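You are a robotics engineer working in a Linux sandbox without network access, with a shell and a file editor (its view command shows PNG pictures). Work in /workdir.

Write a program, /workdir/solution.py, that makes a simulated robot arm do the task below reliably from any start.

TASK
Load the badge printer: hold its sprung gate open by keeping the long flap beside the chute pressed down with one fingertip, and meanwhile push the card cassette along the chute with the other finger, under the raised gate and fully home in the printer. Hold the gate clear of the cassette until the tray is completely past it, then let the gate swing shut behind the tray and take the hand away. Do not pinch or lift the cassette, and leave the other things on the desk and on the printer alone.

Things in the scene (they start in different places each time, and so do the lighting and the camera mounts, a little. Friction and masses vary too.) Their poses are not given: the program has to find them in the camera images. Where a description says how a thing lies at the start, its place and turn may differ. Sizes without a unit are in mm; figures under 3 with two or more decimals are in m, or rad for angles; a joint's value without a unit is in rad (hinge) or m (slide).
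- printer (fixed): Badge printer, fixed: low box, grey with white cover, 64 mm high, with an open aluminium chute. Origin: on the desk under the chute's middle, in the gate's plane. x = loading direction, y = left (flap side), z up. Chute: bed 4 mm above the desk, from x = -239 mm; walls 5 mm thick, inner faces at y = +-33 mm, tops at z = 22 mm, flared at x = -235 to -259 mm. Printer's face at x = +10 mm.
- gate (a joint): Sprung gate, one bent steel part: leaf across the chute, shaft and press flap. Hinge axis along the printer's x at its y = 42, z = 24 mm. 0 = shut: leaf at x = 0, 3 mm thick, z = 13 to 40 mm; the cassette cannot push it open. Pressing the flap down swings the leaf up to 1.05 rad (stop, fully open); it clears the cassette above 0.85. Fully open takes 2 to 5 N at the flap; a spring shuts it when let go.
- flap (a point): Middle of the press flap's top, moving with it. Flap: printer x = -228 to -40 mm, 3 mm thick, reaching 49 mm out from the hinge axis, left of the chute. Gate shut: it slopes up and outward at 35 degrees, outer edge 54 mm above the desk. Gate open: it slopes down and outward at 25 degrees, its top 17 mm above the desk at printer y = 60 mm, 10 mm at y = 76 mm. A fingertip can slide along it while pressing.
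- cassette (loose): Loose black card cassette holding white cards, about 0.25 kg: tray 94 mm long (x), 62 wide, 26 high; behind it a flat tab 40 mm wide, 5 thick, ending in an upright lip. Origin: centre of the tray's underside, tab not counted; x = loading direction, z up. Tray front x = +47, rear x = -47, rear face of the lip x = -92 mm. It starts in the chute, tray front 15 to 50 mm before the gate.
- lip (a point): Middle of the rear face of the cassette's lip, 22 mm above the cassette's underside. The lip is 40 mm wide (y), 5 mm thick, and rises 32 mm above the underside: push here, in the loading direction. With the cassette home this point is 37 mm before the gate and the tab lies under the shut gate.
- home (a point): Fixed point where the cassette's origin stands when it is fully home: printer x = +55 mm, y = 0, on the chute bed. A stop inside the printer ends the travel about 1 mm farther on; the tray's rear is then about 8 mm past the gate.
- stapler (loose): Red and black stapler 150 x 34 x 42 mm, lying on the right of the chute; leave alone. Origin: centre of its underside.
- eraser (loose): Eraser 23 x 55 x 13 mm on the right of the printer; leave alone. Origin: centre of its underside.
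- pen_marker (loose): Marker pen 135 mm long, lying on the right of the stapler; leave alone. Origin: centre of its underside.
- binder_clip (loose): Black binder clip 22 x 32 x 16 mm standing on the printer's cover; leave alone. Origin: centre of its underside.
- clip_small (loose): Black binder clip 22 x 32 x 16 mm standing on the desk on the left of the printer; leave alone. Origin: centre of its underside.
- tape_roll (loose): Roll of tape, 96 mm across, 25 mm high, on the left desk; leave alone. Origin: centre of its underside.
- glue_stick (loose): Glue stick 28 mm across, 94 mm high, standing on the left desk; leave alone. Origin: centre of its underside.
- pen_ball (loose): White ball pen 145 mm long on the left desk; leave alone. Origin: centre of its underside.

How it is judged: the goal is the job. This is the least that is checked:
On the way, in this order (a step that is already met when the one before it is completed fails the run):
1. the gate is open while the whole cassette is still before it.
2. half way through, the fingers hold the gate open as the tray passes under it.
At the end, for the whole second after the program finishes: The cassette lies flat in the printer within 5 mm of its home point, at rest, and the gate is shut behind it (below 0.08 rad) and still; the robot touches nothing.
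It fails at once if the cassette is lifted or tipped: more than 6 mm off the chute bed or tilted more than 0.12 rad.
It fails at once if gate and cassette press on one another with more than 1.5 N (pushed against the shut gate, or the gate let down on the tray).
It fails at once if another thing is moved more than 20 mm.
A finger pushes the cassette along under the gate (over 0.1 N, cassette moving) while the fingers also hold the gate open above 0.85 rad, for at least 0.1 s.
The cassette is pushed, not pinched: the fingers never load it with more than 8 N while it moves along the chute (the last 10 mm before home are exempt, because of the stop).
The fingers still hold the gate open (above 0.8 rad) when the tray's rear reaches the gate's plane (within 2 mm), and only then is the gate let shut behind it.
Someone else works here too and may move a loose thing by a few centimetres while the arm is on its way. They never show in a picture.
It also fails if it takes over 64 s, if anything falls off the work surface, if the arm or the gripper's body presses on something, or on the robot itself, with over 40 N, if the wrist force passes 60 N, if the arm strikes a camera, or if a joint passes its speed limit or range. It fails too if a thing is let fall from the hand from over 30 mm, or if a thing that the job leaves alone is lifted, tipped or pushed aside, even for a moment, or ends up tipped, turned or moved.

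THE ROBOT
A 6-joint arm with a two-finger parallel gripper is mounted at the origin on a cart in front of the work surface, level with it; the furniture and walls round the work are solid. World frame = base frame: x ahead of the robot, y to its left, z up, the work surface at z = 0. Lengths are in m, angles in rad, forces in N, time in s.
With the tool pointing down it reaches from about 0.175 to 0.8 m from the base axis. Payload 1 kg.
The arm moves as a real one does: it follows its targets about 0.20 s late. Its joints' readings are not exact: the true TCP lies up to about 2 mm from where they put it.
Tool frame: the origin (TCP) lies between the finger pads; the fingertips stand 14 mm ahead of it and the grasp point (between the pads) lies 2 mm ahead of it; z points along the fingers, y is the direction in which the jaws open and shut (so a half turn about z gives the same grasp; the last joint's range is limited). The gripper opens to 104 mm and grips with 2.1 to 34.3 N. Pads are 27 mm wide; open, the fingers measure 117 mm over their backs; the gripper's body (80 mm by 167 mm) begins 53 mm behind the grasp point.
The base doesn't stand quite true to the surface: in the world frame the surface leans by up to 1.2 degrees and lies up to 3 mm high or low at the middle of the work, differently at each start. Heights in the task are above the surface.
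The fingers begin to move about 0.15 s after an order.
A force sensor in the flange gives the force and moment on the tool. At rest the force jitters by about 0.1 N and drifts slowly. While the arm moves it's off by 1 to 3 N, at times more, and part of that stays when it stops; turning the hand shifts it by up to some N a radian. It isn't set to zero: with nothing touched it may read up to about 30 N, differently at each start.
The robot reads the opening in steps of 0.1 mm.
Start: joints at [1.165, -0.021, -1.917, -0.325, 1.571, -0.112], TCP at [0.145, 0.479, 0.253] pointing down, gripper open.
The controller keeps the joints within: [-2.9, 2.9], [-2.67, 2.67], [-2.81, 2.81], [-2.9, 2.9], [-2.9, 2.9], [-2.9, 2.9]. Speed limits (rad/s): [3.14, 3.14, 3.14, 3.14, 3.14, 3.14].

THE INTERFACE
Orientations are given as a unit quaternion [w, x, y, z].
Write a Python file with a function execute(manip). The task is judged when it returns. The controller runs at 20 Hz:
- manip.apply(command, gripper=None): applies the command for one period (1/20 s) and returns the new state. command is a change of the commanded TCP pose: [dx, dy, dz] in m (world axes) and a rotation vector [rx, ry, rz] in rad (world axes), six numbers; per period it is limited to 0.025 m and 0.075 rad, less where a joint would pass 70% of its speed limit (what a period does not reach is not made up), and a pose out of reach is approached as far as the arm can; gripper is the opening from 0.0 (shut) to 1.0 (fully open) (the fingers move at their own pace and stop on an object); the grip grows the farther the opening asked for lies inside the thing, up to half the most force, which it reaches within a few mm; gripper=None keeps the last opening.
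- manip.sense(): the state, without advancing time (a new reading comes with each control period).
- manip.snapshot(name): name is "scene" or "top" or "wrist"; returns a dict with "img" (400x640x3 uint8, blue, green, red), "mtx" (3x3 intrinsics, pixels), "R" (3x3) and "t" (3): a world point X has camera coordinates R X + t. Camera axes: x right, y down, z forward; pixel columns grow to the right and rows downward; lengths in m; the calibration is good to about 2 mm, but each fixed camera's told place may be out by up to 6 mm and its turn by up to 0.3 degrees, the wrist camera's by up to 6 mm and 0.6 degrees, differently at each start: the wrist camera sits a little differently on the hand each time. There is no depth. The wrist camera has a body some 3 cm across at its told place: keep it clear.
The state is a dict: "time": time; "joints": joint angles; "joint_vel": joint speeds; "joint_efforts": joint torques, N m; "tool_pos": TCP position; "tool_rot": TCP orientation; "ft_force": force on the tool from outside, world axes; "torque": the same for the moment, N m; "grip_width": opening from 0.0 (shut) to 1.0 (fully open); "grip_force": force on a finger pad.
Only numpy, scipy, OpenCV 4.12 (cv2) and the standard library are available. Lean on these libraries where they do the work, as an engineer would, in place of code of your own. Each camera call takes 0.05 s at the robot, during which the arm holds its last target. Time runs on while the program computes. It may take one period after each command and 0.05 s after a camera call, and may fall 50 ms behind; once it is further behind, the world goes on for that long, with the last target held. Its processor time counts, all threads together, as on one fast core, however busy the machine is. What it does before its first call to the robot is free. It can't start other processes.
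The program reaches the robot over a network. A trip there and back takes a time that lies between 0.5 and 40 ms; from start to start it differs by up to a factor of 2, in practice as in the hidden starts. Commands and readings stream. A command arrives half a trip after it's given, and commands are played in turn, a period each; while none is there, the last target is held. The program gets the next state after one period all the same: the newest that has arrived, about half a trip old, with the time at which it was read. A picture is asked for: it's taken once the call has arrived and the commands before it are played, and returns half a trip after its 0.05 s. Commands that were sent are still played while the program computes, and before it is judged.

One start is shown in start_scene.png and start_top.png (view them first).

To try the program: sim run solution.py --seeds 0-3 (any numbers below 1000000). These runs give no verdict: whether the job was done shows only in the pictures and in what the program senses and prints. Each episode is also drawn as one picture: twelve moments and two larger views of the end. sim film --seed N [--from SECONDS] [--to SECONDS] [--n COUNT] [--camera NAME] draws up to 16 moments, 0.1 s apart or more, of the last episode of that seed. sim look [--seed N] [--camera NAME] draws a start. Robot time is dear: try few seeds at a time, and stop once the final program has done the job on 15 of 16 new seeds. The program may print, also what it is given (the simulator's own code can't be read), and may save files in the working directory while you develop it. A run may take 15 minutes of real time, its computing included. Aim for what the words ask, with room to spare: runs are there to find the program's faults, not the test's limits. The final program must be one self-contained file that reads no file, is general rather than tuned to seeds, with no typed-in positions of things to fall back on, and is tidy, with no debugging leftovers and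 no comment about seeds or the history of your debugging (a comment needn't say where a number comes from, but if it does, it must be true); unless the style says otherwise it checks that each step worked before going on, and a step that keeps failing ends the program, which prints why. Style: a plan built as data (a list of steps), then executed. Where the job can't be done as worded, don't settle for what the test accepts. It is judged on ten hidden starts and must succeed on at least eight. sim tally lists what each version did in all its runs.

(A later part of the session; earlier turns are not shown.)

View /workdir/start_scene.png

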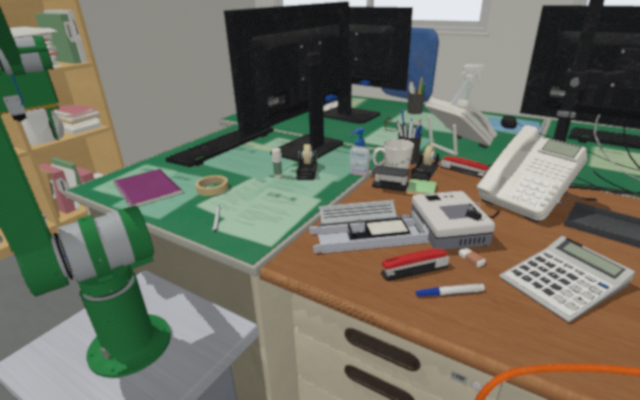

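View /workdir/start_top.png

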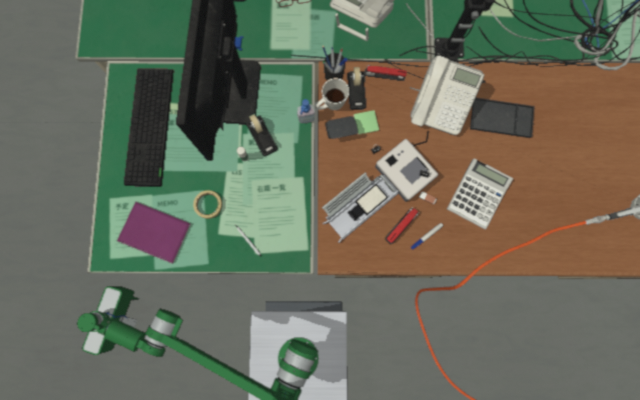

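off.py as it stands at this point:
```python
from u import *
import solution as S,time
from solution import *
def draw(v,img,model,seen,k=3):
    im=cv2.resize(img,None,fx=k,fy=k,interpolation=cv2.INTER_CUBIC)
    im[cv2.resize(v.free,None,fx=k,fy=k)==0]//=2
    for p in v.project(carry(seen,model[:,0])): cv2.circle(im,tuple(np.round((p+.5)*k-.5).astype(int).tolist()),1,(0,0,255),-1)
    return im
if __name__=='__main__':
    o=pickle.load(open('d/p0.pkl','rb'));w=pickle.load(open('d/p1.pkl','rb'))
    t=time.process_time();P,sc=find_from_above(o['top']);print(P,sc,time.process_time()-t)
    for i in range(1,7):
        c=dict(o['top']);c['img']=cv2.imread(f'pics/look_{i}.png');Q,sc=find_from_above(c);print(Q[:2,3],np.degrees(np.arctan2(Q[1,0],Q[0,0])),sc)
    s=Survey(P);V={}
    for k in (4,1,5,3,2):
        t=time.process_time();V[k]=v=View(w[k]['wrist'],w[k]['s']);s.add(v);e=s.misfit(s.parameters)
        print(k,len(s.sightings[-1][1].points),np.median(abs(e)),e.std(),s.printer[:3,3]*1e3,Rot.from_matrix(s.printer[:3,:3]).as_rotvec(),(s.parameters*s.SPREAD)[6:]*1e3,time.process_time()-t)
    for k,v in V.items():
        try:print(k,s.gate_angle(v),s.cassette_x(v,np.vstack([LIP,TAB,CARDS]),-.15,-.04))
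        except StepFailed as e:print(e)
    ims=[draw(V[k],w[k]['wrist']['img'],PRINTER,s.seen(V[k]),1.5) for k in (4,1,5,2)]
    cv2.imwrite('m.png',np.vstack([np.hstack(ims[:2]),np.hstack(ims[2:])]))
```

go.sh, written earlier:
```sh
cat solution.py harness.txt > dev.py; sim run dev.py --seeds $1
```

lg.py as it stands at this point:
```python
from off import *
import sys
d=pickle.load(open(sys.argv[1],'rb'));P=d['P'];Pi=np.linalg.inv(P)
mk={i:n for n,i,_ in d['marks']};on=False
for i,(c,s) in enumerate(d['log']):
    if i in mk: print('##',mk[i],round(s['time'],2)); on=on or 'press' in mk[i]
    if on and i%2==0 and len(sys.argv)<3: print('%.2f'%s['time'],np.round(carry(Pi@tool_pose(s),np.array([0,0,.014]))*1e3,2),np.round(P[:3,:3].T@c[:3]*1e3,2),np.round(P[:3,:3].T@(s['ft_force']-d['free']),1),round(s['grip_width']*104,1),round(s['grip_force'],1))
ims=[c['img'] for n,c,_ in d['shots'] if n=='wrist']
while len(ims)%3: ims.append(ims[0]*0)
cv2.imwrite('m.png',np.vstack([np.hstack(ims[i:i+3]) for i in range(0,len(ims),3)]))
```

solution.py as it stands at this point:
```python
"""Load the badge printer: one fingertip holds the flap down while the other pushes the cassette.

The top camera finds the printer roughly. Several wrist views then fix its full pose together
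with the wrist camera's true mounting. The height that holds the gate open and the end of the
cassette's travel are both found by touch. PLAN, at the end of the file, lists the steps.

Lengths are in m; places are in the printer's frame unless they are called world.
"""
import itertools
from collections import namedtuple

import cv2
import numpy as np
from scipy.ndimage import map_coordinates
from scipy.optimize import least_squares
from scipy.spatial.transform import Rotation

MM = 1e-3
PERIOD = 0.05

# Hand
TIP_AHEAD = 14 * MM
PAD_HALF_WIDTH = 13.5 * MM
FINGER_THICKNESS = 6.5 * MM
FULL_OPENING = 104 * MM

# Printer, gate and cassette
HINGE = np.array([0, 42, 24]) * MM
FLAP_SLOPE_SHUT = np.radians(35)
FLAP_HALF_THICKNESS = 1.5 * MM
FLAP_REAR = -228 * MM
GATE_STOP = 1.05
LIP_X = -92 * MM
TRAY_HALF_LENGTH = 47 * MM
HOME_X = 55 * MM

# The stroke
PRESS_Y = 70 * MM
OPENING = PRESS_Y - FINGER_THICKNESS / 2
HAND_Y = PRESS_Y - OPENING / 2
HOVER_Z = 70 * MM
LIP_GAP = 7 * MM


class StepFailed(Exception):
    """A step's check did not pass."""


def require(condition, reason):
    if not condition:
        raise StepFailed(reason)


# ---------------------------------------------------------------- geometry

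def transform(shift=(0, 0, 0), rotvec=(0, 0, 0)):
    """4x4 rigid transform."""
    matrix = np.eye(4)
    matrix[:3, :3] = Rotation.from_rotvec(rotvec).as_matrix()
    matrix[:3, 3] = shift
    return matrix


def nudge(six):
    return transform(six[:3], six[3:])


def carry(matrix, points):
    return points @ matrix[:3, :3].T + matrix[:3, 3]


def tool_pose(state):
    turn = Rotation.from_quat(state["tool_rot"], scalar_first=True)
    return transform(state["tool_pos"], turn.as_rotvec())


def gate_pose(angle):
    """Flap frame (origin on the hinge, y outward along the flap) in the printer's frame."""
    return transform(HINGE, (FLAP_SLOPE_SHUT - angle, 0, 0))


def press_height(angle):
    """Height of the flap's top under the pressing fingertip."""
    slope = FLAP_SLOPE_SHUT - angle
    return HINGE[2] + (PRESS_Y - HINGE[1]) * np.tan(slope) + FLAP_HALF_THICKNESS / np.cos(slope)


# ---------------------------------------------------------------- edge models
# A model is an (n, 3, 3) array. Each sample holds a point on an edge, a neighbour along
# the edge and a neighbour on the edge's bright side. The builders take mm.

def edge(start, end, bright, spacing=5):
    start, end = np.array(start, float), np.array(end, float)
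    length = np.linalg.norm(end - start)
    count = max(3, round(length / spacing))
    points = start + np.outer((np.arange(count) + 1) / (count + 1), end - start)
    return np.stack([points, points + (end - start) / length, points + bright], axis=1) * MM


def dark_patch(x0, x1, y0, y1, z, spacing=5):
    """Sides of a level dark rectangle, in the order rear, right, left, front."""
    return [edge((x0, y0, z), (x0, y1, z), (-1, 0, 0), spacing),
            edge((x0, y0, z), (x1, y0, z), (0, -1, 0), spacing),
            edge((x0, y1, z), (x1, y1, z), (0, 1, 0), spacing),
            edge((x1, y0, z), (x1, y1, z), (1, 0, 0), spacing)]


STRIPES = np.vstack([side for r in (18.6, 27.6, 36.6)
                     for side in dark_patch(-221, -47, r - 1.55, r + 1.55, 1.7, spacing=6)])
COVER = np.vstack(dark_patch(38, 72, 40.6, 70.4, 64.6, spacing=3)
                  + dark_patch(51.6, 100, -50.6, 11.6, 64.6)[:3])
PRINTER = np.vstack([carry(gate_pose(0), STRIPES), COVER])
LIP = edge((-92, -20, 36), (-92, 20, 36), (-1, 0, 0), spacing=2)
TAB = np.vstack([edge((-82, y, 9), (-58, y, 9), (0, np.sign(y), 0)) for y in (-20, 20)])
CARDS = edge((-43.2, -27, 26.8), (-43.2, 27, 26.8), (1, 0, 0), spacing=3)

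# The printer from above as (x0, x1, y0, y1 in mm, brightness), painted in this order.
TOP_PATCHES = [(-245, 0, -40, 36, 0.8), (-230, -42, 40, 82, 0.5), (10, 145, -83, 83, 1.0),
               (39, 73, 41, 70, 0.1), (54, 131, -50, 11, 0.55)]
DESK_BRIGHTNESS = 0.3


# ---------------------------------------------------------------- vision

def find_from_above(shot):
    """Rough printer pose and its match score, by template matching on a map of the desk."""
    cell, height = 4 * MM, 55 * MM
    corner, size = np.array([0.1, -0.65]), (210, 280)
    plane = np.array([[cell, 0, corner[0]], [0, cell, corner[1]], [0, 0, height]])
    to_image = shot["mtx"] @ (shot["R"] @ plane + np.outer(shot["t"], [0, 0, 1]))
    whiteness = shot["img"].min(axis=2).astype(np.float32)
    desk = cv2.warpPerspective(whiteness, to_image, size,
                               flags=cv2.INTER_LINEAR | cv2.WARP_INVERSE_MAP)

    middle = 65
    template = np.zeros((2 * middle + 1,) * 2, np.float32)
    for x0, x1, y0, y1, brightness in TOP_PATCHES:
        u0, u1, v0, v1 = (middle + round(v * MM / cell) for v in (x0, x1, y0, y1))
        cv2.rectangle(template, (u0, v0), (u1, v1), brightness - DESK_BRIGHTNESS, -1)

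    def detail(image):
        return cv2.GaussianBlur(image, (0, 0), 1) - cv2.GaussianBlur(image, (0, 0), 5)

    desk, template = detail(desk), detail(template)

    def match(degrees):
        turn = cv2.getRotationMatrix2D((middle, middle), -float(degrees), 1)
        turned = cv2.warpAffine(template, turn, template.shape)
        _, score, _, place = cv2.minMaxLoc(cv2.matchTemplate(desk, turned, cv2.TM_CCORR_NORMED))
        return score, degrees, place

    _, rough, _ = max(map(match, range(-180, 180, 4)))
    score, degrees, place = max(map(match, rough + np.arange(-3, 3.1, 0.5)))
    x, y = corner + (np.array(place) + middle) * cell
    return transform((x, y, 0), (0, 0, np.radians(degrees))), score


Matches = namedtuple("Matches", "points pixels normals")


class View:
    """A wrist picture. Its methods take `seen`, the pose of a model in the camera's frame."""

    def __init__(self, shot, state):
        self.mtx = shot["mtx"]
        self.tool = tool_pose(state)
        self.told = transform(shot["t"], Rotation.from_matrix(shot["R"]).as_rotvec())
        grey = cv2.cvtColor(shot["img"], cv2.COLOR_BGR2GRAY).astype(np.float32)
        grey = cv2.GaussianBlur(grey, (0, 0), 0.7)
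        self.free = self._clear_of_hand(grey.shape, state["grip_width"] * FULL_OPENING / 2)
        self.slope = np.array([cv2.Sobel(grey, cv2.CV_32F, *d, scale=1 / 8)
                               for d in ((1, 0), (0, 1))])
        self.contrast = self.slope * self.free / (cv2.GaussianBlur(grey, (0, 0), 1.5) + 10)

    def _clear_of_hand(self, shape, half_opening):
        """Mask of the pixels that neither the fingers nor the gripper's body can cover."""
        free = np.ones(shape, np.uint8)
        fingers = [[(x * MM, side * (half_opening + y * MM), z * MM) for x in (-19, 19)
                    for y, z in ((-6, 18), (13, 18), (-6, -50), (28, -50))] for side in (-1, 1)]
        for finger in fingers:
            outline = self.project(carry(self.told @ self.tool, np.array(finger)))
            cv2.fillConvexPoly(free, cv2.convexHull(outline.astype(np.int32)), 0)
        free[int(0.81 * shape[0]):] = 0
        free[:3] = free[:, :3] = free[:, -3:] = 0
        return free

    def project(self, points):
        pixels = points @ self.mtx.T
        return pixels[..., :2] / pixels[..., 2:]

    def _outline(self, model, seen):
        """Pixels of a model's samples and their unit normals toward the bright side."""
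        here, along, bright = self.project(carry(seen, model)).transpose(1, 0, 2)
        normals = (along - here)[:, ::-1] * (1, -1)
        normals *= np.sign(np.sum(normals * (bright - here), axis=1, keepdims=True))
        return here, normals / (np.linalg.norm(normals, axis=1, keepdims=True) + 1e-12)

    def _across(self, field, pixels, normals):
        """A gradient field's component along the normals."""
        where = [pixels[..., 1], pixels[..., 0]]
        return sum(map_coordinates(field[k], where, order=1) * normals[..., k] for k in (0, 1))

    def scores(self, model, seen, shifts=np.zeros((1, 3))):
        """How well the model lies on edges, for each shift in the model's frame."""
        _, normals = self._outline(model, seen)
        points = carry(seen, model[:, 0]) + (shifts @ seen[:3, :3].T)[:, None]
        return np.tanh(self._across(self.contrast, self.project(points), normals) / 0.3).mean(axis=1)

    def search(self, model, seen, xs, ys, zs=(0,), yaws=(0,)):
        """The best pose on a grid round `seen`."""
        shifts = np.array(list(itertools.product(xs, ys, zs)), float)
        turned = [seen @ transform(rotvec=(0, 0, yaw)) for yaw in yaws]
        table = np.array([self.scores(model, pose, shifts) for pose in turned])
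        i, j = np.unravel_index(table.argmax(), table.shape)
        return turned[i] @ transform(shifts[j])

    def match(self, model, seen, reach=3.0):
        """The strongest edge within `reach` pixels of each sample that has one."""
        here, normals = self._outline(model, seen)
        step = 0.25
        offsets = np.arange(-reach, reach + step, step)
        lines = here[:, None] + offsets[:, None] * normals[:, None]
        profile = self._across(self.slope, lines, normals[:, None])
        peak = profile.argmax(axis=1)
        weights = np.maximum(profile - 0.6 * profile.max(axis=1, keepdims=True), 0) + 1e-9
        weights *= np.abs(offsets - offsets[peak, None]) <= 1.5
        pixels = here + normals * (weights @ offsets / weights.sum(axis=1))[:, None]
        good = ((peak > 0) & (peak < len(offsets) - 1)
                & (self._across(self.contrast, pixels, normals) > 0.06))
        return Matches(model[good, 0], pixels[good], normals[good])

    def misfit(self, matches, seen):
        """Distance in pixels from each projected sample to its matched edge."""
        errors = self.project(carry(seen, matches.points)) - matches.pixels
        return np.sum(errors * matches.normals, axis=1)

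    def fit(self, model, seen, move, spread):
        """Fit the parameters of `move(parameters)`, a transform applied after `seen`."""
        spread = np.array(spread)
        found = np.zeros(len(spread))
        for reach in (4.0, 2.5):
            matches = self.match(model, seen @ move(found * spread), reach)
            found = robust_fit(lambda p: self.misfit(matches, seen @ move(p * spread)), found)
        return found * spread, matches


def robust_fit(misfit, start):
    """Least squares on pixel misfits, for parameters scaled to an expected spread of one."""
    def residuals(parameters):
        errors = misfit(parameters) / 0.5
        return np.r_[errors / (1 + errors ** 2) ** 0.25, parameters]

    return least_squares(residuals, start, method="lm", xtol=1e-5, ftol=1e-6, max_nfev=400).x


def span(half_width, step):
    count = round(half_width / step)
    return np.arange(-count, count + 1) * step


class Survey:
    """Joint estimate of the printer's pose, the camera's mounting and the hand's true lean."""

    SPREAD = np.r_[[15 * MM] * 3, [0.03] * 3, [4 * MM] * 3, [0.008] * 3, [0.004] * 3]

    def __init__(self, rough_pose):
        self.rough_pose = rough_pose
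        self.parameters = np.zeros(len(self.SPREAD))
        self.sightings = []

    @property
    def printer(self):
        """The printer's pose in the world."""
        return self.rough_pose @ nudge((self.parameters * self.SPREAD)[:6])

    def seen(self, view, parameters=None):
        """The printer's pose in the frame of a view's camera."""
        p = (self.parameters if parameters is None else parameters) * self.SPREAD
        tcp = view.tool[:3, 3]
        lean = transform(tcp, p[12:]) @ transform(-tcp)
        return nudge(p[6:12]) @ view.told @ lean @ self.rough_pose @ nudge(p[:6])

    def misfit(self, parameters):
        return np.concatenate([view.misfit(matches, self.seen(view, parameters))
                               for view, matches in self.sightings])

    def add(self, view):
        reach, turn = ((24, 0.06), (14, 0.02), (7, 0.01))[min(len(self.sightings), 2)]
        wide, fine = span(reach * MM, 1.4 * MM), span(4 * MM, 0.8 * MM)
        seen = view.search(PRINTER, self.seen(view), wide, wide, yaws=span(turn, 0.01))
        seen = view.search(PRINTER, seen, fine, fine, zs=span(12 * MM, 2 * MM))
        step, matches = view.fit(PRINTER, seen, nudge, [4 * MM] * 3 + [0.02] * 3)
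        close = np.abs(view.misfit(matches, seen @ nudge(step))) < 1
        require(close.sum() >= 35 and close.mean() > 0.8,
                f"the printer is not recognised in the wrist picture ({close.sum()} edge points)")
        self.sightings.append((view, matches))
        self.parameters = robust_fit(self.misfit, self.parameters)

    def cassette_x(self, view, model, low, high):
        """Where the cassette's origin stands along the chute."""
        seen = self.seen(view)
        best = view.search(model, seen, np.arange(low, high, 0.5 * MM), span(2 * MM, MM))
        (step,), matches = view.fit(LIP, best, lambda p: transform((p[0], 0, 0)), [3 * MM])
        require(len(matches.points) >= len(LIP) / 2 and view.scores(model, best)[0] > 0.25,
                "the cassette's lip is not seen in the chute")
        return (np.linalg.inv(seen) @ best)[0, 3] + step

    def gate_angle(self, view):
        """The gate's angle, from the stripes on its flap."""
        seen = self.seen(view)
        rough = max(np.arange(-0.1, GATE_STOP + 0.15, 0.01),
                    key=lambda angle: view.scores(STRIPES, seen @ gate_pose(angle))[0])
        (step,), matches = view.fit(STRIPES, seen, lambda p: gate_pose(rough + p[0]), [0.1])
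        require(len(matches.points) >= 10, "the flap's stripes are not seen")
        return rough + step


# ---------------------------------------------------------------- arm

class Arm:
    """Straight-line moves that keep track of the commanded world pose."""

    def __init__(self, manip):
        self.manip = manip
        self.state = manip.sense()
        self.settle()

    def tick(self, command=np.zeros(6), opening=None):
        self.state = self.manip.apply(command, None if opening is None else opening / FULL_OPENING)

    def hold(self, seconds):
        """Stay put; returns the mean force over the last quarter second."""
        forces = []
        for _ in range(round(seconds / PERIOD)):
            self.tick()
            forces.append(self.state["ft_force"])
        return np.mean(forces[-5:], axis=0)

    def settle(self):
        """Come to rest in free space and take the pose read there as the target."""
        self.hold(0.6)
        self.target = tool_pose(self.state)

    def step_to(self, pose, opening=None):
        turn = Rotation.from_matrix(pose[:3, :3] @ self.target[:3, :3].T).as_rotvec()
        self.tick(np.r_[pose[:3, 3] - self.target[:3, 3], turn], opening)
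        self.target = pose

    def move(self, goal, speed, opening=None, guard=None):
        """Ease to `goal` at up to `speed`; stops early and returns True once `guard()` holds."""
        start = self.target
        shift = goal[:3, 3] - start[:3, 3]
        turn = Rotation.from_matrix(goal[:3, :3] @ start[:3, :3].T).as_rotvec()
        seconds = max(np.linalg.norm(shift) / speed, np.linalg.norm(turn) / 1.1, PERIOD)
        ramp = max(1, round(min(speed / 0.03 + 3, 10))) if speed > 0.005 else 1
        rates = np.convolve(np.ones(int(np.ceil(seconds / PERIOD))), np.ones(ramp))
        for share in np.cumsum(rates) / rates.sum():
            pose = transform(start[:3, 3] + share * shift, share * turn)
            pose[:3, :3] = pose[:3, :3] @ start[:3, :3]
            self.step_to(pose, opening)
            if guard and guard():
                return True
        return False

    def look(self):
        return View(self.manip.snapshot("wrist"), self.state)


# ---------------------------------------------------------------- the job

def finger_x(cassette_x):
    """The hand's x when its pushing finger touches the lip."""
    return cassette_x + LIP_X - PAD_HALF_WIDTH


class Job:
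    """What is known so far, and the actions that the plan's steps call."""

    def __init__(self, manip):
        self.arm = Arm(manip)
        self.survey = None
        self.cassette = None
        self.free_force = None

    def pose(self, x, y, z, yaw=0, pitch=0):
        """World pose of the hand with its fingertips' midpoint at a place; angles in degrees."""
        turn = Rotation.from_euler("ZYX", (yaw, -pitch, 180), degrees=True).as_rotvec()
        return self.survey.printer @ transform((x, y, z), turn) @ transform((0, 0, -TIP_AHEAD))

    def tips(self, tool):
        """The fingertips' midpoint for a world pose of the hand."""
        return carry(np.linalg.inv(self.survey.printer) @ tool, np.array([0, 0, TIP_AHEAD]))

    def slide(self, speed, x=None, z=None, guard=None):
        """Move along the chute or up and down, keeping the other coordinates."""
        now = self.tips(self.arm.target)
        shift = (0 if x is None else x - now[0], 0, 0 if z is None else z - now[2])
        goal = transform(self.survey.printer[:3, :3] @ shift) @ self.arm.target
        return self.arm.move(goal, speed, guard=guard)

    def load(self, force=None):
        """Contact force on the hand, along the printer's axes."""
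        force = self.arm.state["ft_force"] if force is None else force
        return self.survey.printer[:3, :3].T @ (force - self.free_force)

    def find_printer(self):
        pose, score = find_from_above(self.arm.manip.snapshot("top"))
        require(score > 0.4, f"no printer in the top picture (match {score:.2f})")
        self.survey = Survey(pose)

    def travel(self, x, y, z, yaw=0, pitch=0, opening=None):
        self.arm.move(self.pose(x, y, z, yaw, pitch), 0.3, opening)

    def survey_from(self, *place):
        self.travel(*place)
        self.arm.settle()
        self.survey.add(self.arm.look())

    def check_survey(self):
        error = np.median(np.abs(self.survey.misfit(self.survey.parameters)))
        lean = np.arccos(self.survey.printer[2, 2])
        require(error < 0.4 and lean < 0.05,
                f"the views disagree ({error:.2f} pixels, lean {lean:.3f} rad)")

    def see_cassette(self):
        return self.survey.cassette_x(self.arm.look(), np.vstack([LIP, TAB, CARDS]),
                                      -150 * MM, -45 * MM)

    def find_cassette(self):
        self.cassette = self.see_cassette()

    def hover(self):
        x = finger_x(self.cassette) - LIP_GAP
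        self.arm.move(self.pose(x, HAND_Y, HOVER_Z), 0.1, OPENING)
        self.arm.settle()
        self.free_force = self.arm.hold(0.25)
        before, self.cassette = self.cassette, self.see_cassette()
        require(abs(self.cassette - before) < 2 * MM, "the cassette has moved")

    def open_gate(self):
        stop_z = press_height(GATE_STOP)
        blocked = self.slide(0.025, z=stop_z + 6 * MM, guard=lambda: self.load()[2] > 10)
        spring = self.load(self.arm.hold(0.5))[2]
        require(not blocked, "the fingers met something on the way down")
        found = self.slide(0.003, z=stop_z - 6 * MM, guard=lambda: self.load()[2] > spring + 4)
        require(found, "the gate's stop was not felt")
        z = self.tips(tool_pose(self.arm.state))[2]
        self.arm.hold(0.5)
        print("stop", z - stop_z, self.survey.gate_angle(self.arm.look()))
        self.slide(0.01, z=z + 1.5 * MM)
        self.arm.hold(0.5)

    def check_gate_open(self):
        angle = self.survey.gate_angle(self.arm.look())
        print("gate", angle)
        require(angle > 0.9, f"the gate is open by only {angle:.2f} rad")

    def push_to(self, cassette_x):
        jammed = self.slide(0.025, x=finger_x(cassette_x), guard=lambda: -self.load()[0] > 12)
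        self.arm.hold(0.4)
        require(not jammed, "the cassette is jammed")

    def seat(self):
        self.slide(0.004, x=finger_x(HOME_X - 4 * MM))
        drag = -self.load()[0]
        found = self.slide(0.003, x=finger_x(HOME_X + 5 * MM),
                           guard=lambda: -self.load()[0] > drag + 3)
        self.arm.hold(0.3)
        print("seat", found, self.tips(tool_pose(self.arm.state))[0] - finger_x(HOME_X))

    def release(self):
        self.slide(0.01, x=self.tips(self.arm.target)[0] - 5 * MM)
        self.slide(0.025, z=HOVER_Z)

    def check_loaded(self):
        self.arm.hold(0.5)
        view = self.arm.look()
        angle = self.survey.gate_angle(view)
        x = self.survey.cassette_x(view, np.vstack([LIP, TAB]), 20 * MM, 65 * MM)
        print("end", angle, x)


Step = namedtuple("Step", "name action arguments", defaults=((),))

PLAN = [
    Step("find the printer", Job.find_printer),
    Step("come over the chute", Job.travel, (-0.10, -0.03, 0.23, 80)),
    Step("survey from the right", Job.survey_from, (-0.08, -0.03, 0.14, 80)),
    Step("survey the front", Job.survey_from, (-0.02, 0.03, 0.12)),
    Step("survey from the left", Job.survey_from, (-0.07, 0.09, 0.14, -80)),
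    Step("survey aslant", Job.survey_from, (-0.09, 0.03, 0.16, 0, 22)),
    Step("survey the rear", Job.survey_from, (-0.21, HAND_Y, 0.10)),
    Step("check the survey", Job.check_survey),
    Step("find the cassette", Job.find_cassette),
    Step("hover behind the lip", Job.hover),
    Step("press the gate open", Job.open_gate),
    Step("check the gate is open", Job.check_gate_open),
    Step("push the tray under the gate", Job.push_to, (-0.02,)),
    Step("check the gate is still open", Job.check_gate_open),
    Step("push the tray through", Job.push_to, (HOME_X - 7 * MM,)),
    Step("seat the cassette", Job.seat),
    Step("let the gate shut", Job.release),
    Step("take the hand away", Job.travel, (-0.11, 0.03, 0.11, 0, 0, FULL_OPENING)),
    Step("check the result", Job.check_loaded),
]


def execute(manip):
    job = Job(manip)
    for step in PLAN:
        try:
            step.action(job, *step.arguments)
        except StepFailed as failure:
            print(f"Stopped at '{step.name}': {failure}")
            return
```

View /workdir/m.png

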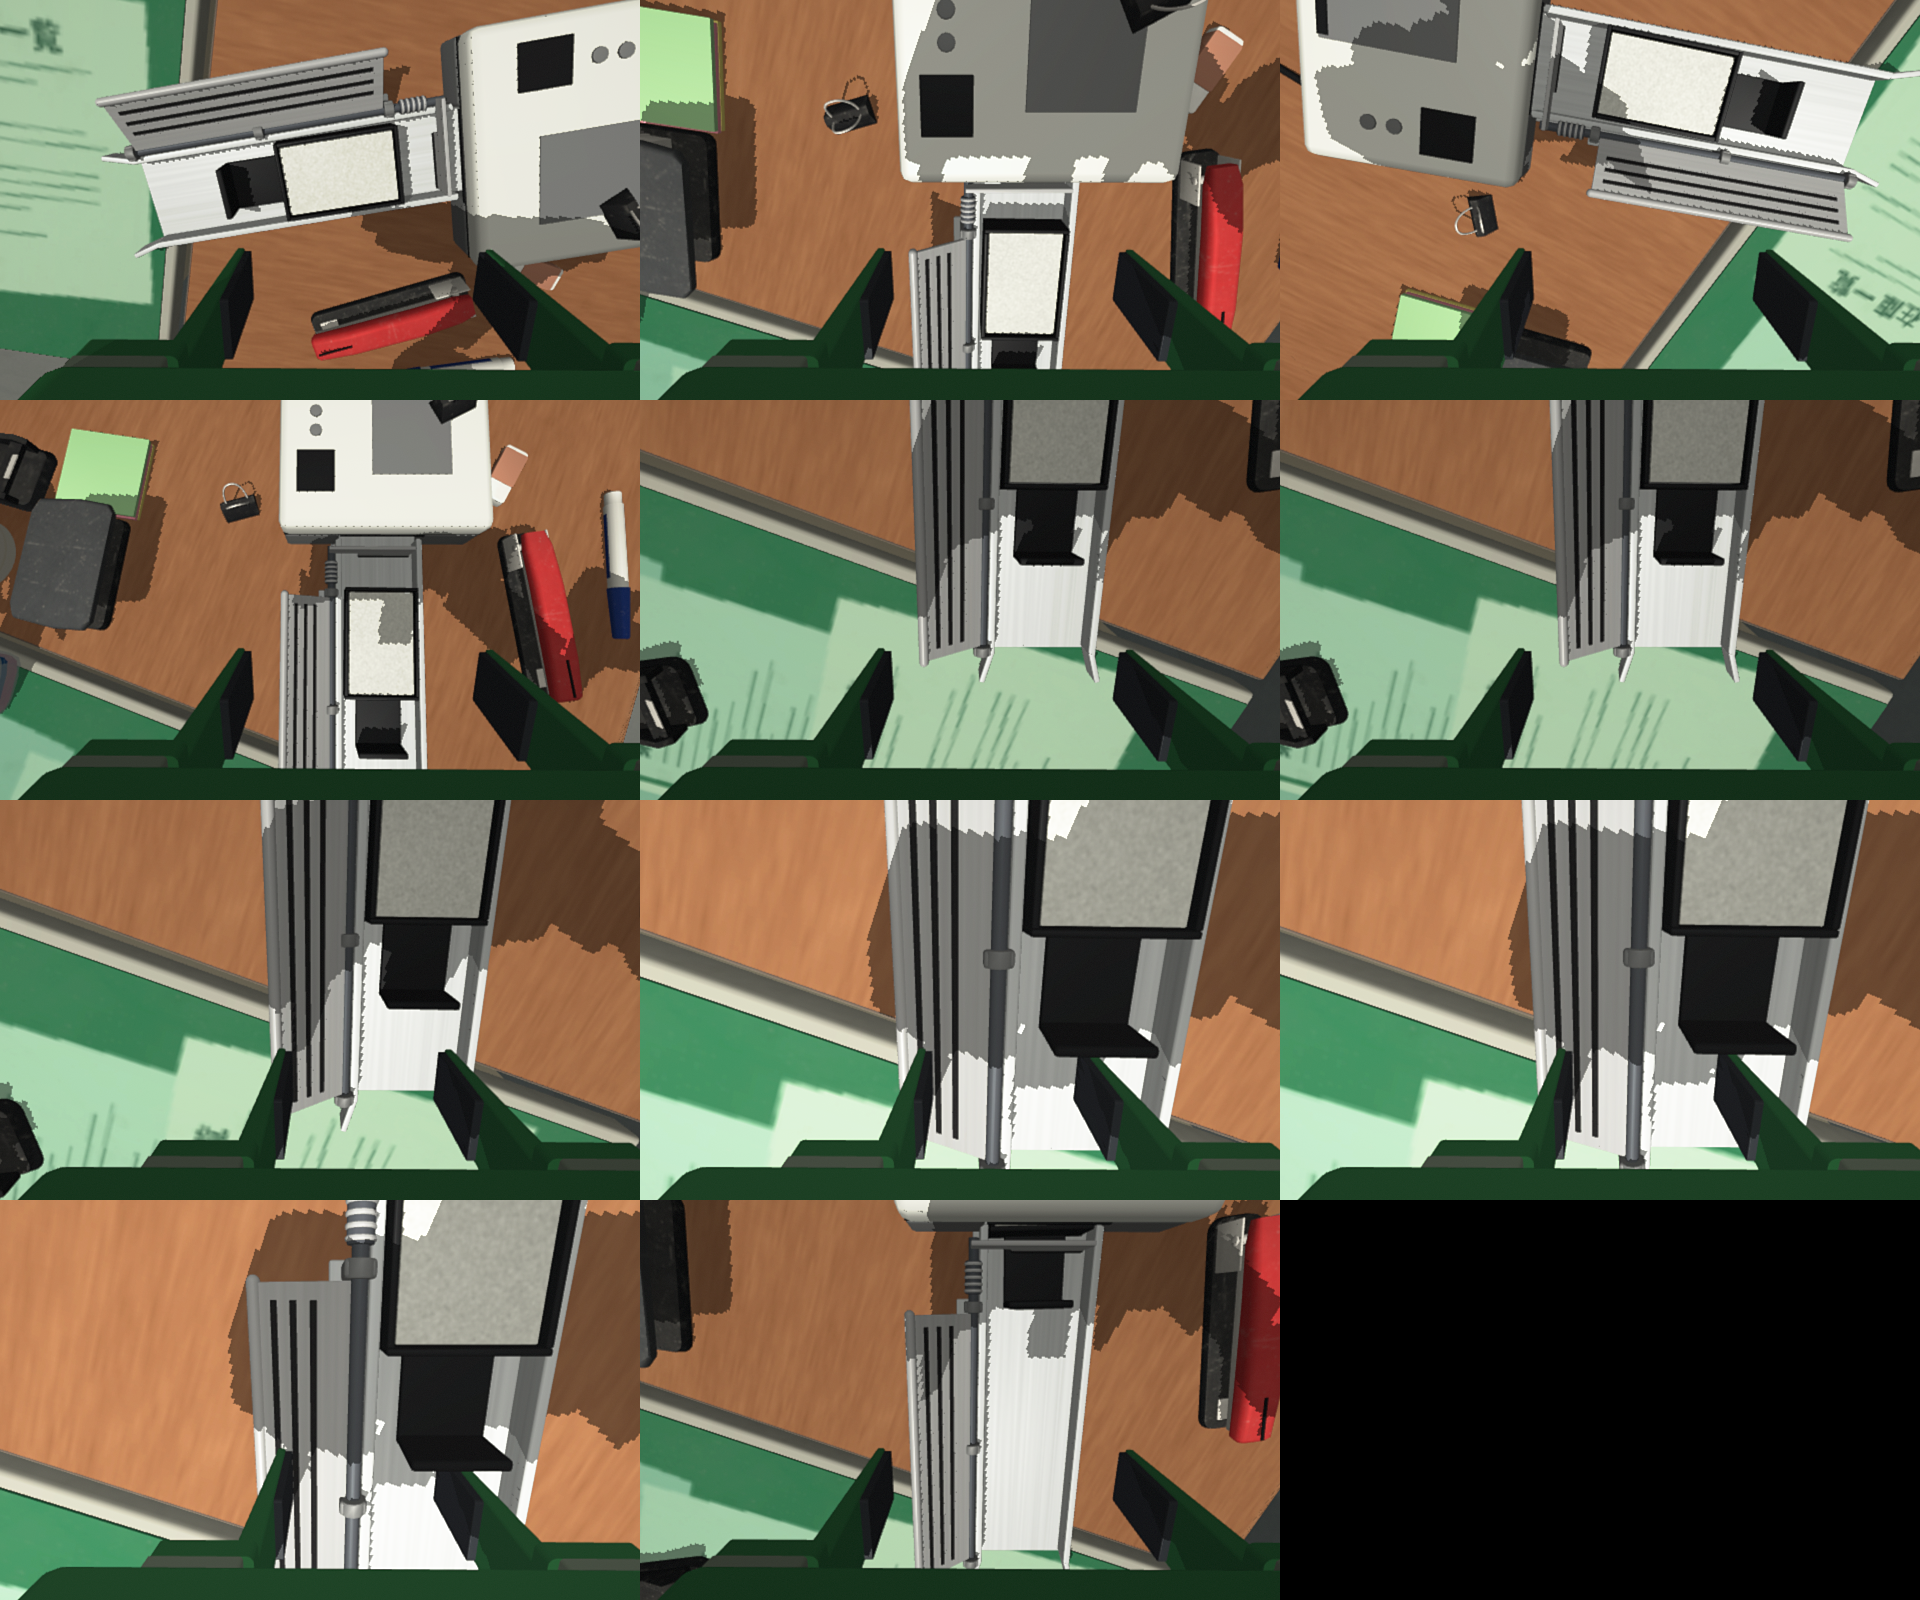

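```bash
cd /workdir; python3 - <<'E'
s=open('solution.py').read()
s=s.replace("TRAY_HALF_LENGTH = 47 * MM\n","")
s=s.replace('''# The stroke
PRESS_Y = 70 * MM
OPENING = PRESS_Y - FINGER_THICKNESS / 2
HAND_Y = PRESS_Y - OPENING / 2
HOVER_Z = 70 * MM
LIP_GAP = 7 * MM
''','''# The stroke: the left pad's inner edge rides on the flap, the right finger on the centre line
PRESS_Y = 70 * MM
OPENING = PRESS_Y - FINGER_THICKNESS / 2
HAND_Y = PRESS_Y - OPENING / 2
HOVER_Z = 70 * MM
LIP_GAP = 7 * MM
GATE_HELD = 0.92
GATE_SHUT = 0.06
HOME_TOLERANCE = 3 * MM

ATTEMPTS = 3
''')
s=s[:s.index("    def load(self")]+'''    def resistance(self, direction, flange, pad):
        """Guard that trips when the force along a printer axis, or on the pads, has risen."""
        axis = self.survey.printer[:3, :3] @ direction
        force_before = self.arm.hold(0.25)
        pad_before = self.arm.state["grip_force"]
        return lambda: (axis @ (self.arm.state["ft_force"] - force_before) > flange
                        or self.arm.state["grip_force"] - pad_before > pad)

    def see_cassette(self):
        return self.survey.cassette_x(self.arm.look(), np.vstack([LIP, TAB, CARDS]),
                                      -150 * MM, -45 * MM)

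    # Looking

    def find_printer(self):
        pose, score = find_from_above(self.arm.manip.snapshot("top"))
        require(score > 0.4, f"no printer in the top picture (match {score:.2f})")
        self.survey = Survey(pose)

    def travel(self, x, y, z, yaw=0, pitch=0, opening=FULL_OPENING):
        goal = self.pose(x, y, z, yaw, pitch)
        self.arm.move(goal, 0.3, opening)
        self.arm.settle()
        miss = np.linalg.norm(self.arm.target[:3, 3] - goal[:3, 3])
        require(miss < 4 * MM, f"the hand is {miss / MM:.0f} mm from its goal")

    def survey_from(self, *place):
        self.travel(*place)
        self.survey.add(self.arm.look())

    def restart_survey(self):
        self.survey = Survey(self.survey.rough_pose)

    def check_survey(self):
        error = np.median(np.abs(self.survey.misfit(self.survey.parameters)))
        lean = np.arccos(self.survey.printer[2, 2])
        require(error < 0.3 and lean < 0.05,
                f"the views disagree ({error:.2f} pixels, lean {lean:.3f} rad)")

    def find_cassette(self):
        self.cassette = self.see_cassette()

    def check_gate_open(self):
        angle = self.survey.gate_angle(self.arm.look())
        require(angle > GATE_HELD, f"the gate is open by only {angle:.2f} rad")

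    def check_loaded(self):
        view = self.arm.look()
        angle = self.survey.gate_angle(view)
        off = self.survey.cassette_x(view, np.vstack([LIP, TAB]), 20 * MM, 65 * MM) - HOME_X
        result = f"cassette {off / MM:+.1f} mm from home, gate at {angle:.2f} rad"
        require(abs(off) < HOME_TOLERANCE and angle < GATE_SHUT, result)
        print(f"Loaded: {result}")

    # Touching

    def bring_within_reach(self):
        """Push the cassette up with shut fingers if the flap ends before the place behind it."""
        rearmost = FLAP_REAR + LIP_GAP - LIP_X + 1.5 * PAD_HALF_WIDTH
        if self.cassette > rearmost:
            return
        self.travel(finger_x(self.cassette) - LIP_GAP, 0, HOVER_Z, opening=0)
        blocked = (self.slide(0.025, z=20 * MM, guard=self.resistance(UP, 6, 2))
                   or self.slide(0.02, x=finger_x(rearmost + 12 * MM),
                                 guard=self.resistance(BACK, 6, 2.5)))
        self.back_off()
        self.rise()
        self.travel(*REAR_VIEW)
        self.find_cassette()
        require(not blocked and self.cassette > rearmost, "the cassette is too far back")

    def hover(self):
        self.travel(finger_x(self.cassette) - LIP_GAP, HAND_Y, HOVER_Z, opening=OPENING)
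        require(abs(self.see_cassette() - self.cassette) < 2 * MM, "the cassette has moved")

    def lower(self):
        blocked = self.slide(0.025, z=press_height(GATE_STOP) + 5 * MM,
                             guard=self.resistance(UP, 10, 4))
        self.arm.hold(0.3)
        require(not blocked, "the fingers met something on the way down")

    def open_gate(self):
        """Press the flap to its stop, then ease off so that the fingertip slides lightly."""
        felt = self.slide(0.003, z=press_height(GATE_STOP) - 6 * MM,
                          guard=self.resistance(UP, 6, 1.0))
        require(felt, "the gate's stop was not felt")
        self.slide(0.01, z=self.tips(tool_pose(self.arm.state))[2] + 1.2 * MM)
        self.arm.hold(0.6)
        self.check_gate_open()

    def ease_flap(self):
        self.slide(0.01, z=self.tips(self.arm.target)[2] + 1.5 * MM)
        self.arm.hold(0.5)

    def push_to(self, cassette_x):
        jammed = self.slide(0.02, x=finger_x(cassette_x), guard=self.resistance(BACK, 12, 2.5))
        self.arm.hold(0.2)
        require(not jammed, "the cassette is jammed")

    def seat(self):
        """Creep on until the printer's stop is felt."""
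        felt = self.slide(0.003, x=finger_x(HOME_X + 5 * MM), guard=self.resistance(BACK, 5, 1.0))
        short = finger_x(HOME_X) - self.tips(tool_pose(self.arm.state))[0]
        require(felt, "the printer's stop was not felt")
        require(short < HOME_TOLERANCE, f"the cassette stopped {short / MM:.1f} mm short")

    def back_off(self):
        """Draw back from the lip, so that rising cannot drag it up."""
        self.slide(0.015, x=self.tips(self.arm.target)[0] - 6 * MM)
        self.arm.hold(0.8)

    def rise(self):
        self.slide(0.025, z=HOVER_Z)
        self.arm.hold(0.3)


# ---------------------------------------------------------------- the plan
# A step that fails its check is tried again after the steps in its `recovery`.
# Places are (x, y, z, yaw, pitch) of the fingertips' midpoint, with angles in degrees.

Step = namedtuple("Step", "name action arguments recovery", defaults=((), ()))

REAR_VIEW = (-0.22, HAND_Y, 0.11)

SURVEY = [
    Step("survey from the right", Job.survey_from, (-0.08, -0.03, 0.14, 80)),
    Step("survey the front", Job.survey_from, (-0.02, 0.03, 0.12)),
    Step("survey from the left", Job.survey_from, (-0.07, 0.09, 0.14, -80)),
    Step("survey aslant", Job.survey_from, (-0.09, 0.03, 0.16, 0, 22)),
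    Step("survey the rear", Job.survey_from, REAR_VIEW),
]
FIND_CASSETTE = [
    Step("find the cassette", Job.find_cassette),
    Step("bring the cassette within reach", Job.bring_within_reach),
]
LOOK_AGAIN = [Step("return to the rear view", Job.travel, REAR_VIEW), *FIND_CASSETTE]
HOVER = Step("hover behind the lip", Job.hover, recovery=LOOK_AGAIN)
RISE = Step("raise the hand", Job.rise)
LOWER = Step("lower the hand on the flap", Job.lower, recovery=[RISE, *LOOK_AGAIN, HOVER])
BACK_OFF = Step("draw back from the lip", Job.back_off)
PRESS_AGAIN = [Step("ease the flap", Job.ease_flap), Step("press the flap again", Job.open_gate)]

PLAN = [
    Step("find the printer", Job.find_printer),
    Step("come over the chute", Job.travel, (-0.10, -0.03, 0.23, 80)),
    *SURVEY,
    Step("check the survey", Job.check_survey,
         recovery=[Step("start the survey afresh", Job.restart_survey), *SURVEY]),
    *FIND_CASSETTE,
    HOVER,
    LOWER,
    Step("press the gate open", Job.open_gate, recovery=[RISE, *LOOK_AGAIN, HOVER, LOWER]),
    Step("push the tray under the gate", Job.push_to, (-15 * MM,), [BACK_OFF]),
    Step("check the gate is still open", Job.check_gate_open, recovery=PRESS_AGAIN),
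    Step("push the tray through", Job.push_to, (HOME_X - 5 * MM,), [BACK_OFF]),
    Step("seat the cassette", Job.seat,
         recovery=[BACK_OFF, Step("come up to the lip", Job.push_to, (HOME_X - 4 * MM,))]),
    BACK_OFF,
    Step("let the gate shut", Job.rise),
    Step("take the hand away", Job.travel, (-0.10, 0.03, 0.12)),
    Step("check the result", Job.check_loaded),
]


class GaveUp(Exception):
    """A step has failed too often."""


def run(job, steps):
    for step in steps:
        for attempt in range(1, ATTEMPTS + 1):
            try:
                step.action(job, *step.arguments)
                break
            except StepFailed as failure:
                if attempt == ATTEMPTS:
                    raise GaveUp(f"Gave up at '{step.name}': {failure}") from failure
                print(f"Retrying '{step.name}': {failure}")
                run(job, step.recovery)


def execute(manip):
    try:
        run(Job(manip), PLAN)
    except GaveUp as reason:
        print(reason)
'''
s=s.replace("        self.free_force = None\n","")
s=s.replace("PERIOD = 0.05\n","PERIOD = 0.05\nUP, BACK = (0, 0, 1), (-1, 0, 0)\n")
s=s.replace('''"""Push the cassette up with shut fingers if the flap ends before the place behind it."""''','''"""If the cassette lies too far back for a finger to land on the flap, push it forward."""''')
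s=s.replace('''        ramp = max(1, round(min(speed / 0.03 + 3, 10))) if speed > 0.005 else 1
''','''        ramp = round(np.interp(speed, (0.003, 0.02, 0.3), (1, 4, 10)))
''')
open('solution.py','w').write(s)
h=open('harness.txt').read()
h=h.replace("free=j.free_force","free=r.log[[i for n,i,_ in r.marks if 'lower' in n][0]][1]['ft_force'] if any('lower' in m[0] for m in r.marks) else 0")
h=h.replace("    PLAN[:]=","""    ga=Survey.gate_angle; GA=[]
    def ga2(s,v): a=ga(s,v); GA.append(round(float(a),3)); return a
    Survey.gate_angle=ga2
    PLAN[:]=""").replace("print(name,","print(name,GA,")
open('harness.txt','w').write(h)
E
sed -i "s/'press' in mk/'lower' in mk/" lg.py
cat > an.py <<'E'
from off import *
import sys,glob,os
fs=sorted(glob.glob('d/r_*.pkl'),key=os.path.getmtime)[-int(sys.argv[1]):]
for f in fs:
    d=pickle.load(open(f,'rb'));P=d['P'];Pi=np.linalg.inv(P);L=d['log']
    T=np.array([carry(Pi@tool_pose(s),np.array([0,0,.014]))*1e3 for c,s in L]);G=np.array([s['grip_force'] for c,s in L]);F=np.array([P[:3,:3].T@(s['ft_force']-d['free']) for c,s in L])
    m={n:i for n,i,_ in d['marks']}
    s=Survey(d['rough']);s.parameters=d['par'];xs=[]
    for n,c,st in d['shots'][1:8]:
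        v=View(c,st)
        try:xs.append(round(float(s.cassette_x(v,np.vstack([LIP,TAB,CARDS]),-.15,-.045))*1e3,1))
        except StepFailed: xs.append(None)
    print(f[4:-4],'top %.2f'%find_from_above(d['shots'][0][1])[1],'rough err',np.round((P[:3,3]-d['rough'][:3,3])*1e3),'yaw %.1f %.1f'%tuple(np.degrees(np.arctan2(Q[1,0],Q[0,0])) for Q in (P,d['rough'])),xs)
    try:
        a,b,c,e,g,h=[m[k] for k in ('press the gate open','push the tray under the gate','seat the cassette','draw back from the lip','let the gate shut','take the hand away')]
        print('    stop z %.1f ride z %.1f..%.1f y %.1f..%.1f | pad: spring %.1f press %.1f hold %.1f push %.1f seat %.1f | Fx push %.1f | seat x %+.1f clear %.1f'%(T[a:b,2].min(),T[b:e,2].min(),T[b:e,2].max(),T[b:e,1].min(),T[b:e,1].max(),G[a+4],G[a:b].max(),G[b+4],G[b:c].max(),G[c:g].max(),F[b:c,0].min(),T[:,0][c:g].max()+50.5,-50.5-T[g:h,0].max()))
    except KeyError: pass
E
sh go.sh 3-6; python3 an.py 4
```

```text
seed 3: ran (41.48 s, 0.64 s of it while the program computed)
  peaks (forces smoothed over 0.04 s; joint_speed as a share of its limit): {'wrist_N': 8.07, 'joint_speed': 0.38}
  printed:
    Loaded: cassette +0.3 mm from home, gate at -0.00 rad
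    564_294_40 [0.981, 1.008, -0.0] par [ -9.7   3.6  -2.3  18.2  -4.6 -10.6   0.4  -1.3  -2.7  -2.2  -4.3  -6.2   3.2   2.2  -1.3] cas -0.09362951628540304 med 0.074
seed 4: ran (42.63 s, 0.59 s of it while the program computed)
  peaks (forces smoothed over 0.04 s; joint_speed as a share of its limit): {'wrist_N': 9.58, 'joint_speed': 0.37}
  printed:
    FAIL come over the chute the hand is 4 mm from its goal
    Retrying 'come over the chute': the hand is 4 mm from its goal
    Loaded: cassette +0.8 mm from home, gate at -0.00 rad
    556_238_99 [1.02, 1.038, -0.001] par [ -2.3   9.5   3.2 -14.3   5.5 -27.9  -0.4  -4.    3.8  -3.   -0.6 -10.7  -2.3   1.1  -1.6] cas -0.0886544062343863 med 0.071
seed 5: ran (42.24 s, 0.66 s of it while the program computed)
  peaks (forces smoothed over 0.04 s; joint_speed as a share of its limit): {'wrist_N': 7.89, 'joint_speed': 0.38}
  printed:
    FAIL come over the chute the hand is 5 mm from its goal
    Retrying 'come over the chute': the hand is 5 mm from its goal
    Loaded: cassette +0.2 mm from home, gate at -0.00 rad
    532_314_12 [1.009, 1.02, -0.001] par [-3.8  4.8 -4.5  3.7 16.2 -8.6  1.2 -5.7  1.1  1.4 -0.  -0.6  4.   1.6 -2.1] cas -0.09474847469270592 med 0.083
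seed 6: ran (41.23 s, 0.66 s of it while the program computed)
  peaks (forces smoothed over 0.04 s; joint_speed as a share of its limit): {'wrist_N': 8.92, 'joint_speed': 0.37}
  printed:
    Loaded: cassette +0.1 mm from home, gate at 0.00 rad
    572_274_39 [1.014, 1.029, 0.0] par [-8.9 -0.7  1.5 -9.1 13.9 -1.5  1.7 -0.3 -4.4 -2.7 -2.1 -7.2  1.4  1.9 -0.3] cas -0.09462964128726131 med 0.086
seed 3 drawn, picture: /workdir/pics/film_7_3.png
seed 4 drawn, picture: /workdir/pics/film_7_4.png
seed 5 drawn, picture: /workdir/pics/film_7_5.png
seed 6 drawn, picture: /workdir/pics/film_7_6.png
4 run
564_294_40 top 0.63 rough err [-2. 10. -2.] yaw -59.6 -59.0 [-93.1, None, -93.0, None, -93.6, -93.6, -93.2]
    stop z 11.1 ride z 11.8..13.2 y 36.7..37.8 | pad: spring 1.1 press 2.7 hold 1.2 push 1.6 seat 3.7 | Fx push -4.2 | seat x +0.7 clear 2.7
556_238_99 top 0.59 rough err [9. 5. 3.] yaw -76.1 -74.5 [-88.6, None, -88.5, None, -88.6, -88.7, -88.3]
    stop z 10.6 ride z 11.5..12.2 y 36.0..37.1 | pad: spring 1.1 press 2.6 hold 1.2 push 1.9 seat 3.5 | Fx push -4.6 | seat x +1.6 clear -0.4
572_274_39 top 0.62 rough err [-7.  6.  2.] yaw -47.1 -47.0 [-94.3, None, -94.1, None, -94.6, -94.6, -94.3]
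    stop z 11.3 ride z 11.7..12.7 y 36.4..37.3 | pad: spring 1.2 press 2.6 hold 1.2 push 1.5 seat 3.8 | Fx push -4.8 | seat x +0.8 clear 3.1
532_314_12 top 0.65 rough err [ 3.  5. -5.] yaw -71.5 -71.0 [-94.5, None, -94.4, None, -94.7, -94.7, -94.7]
    stop z 11.4 ride z 12.0..12.9 y 36.6..37.3 | pad: spring 1.2 press 2.5 hold 1.2 push 1.5 seat 3.6 | Fx push -4.1 | seat x +0.7 clear 2.3
```

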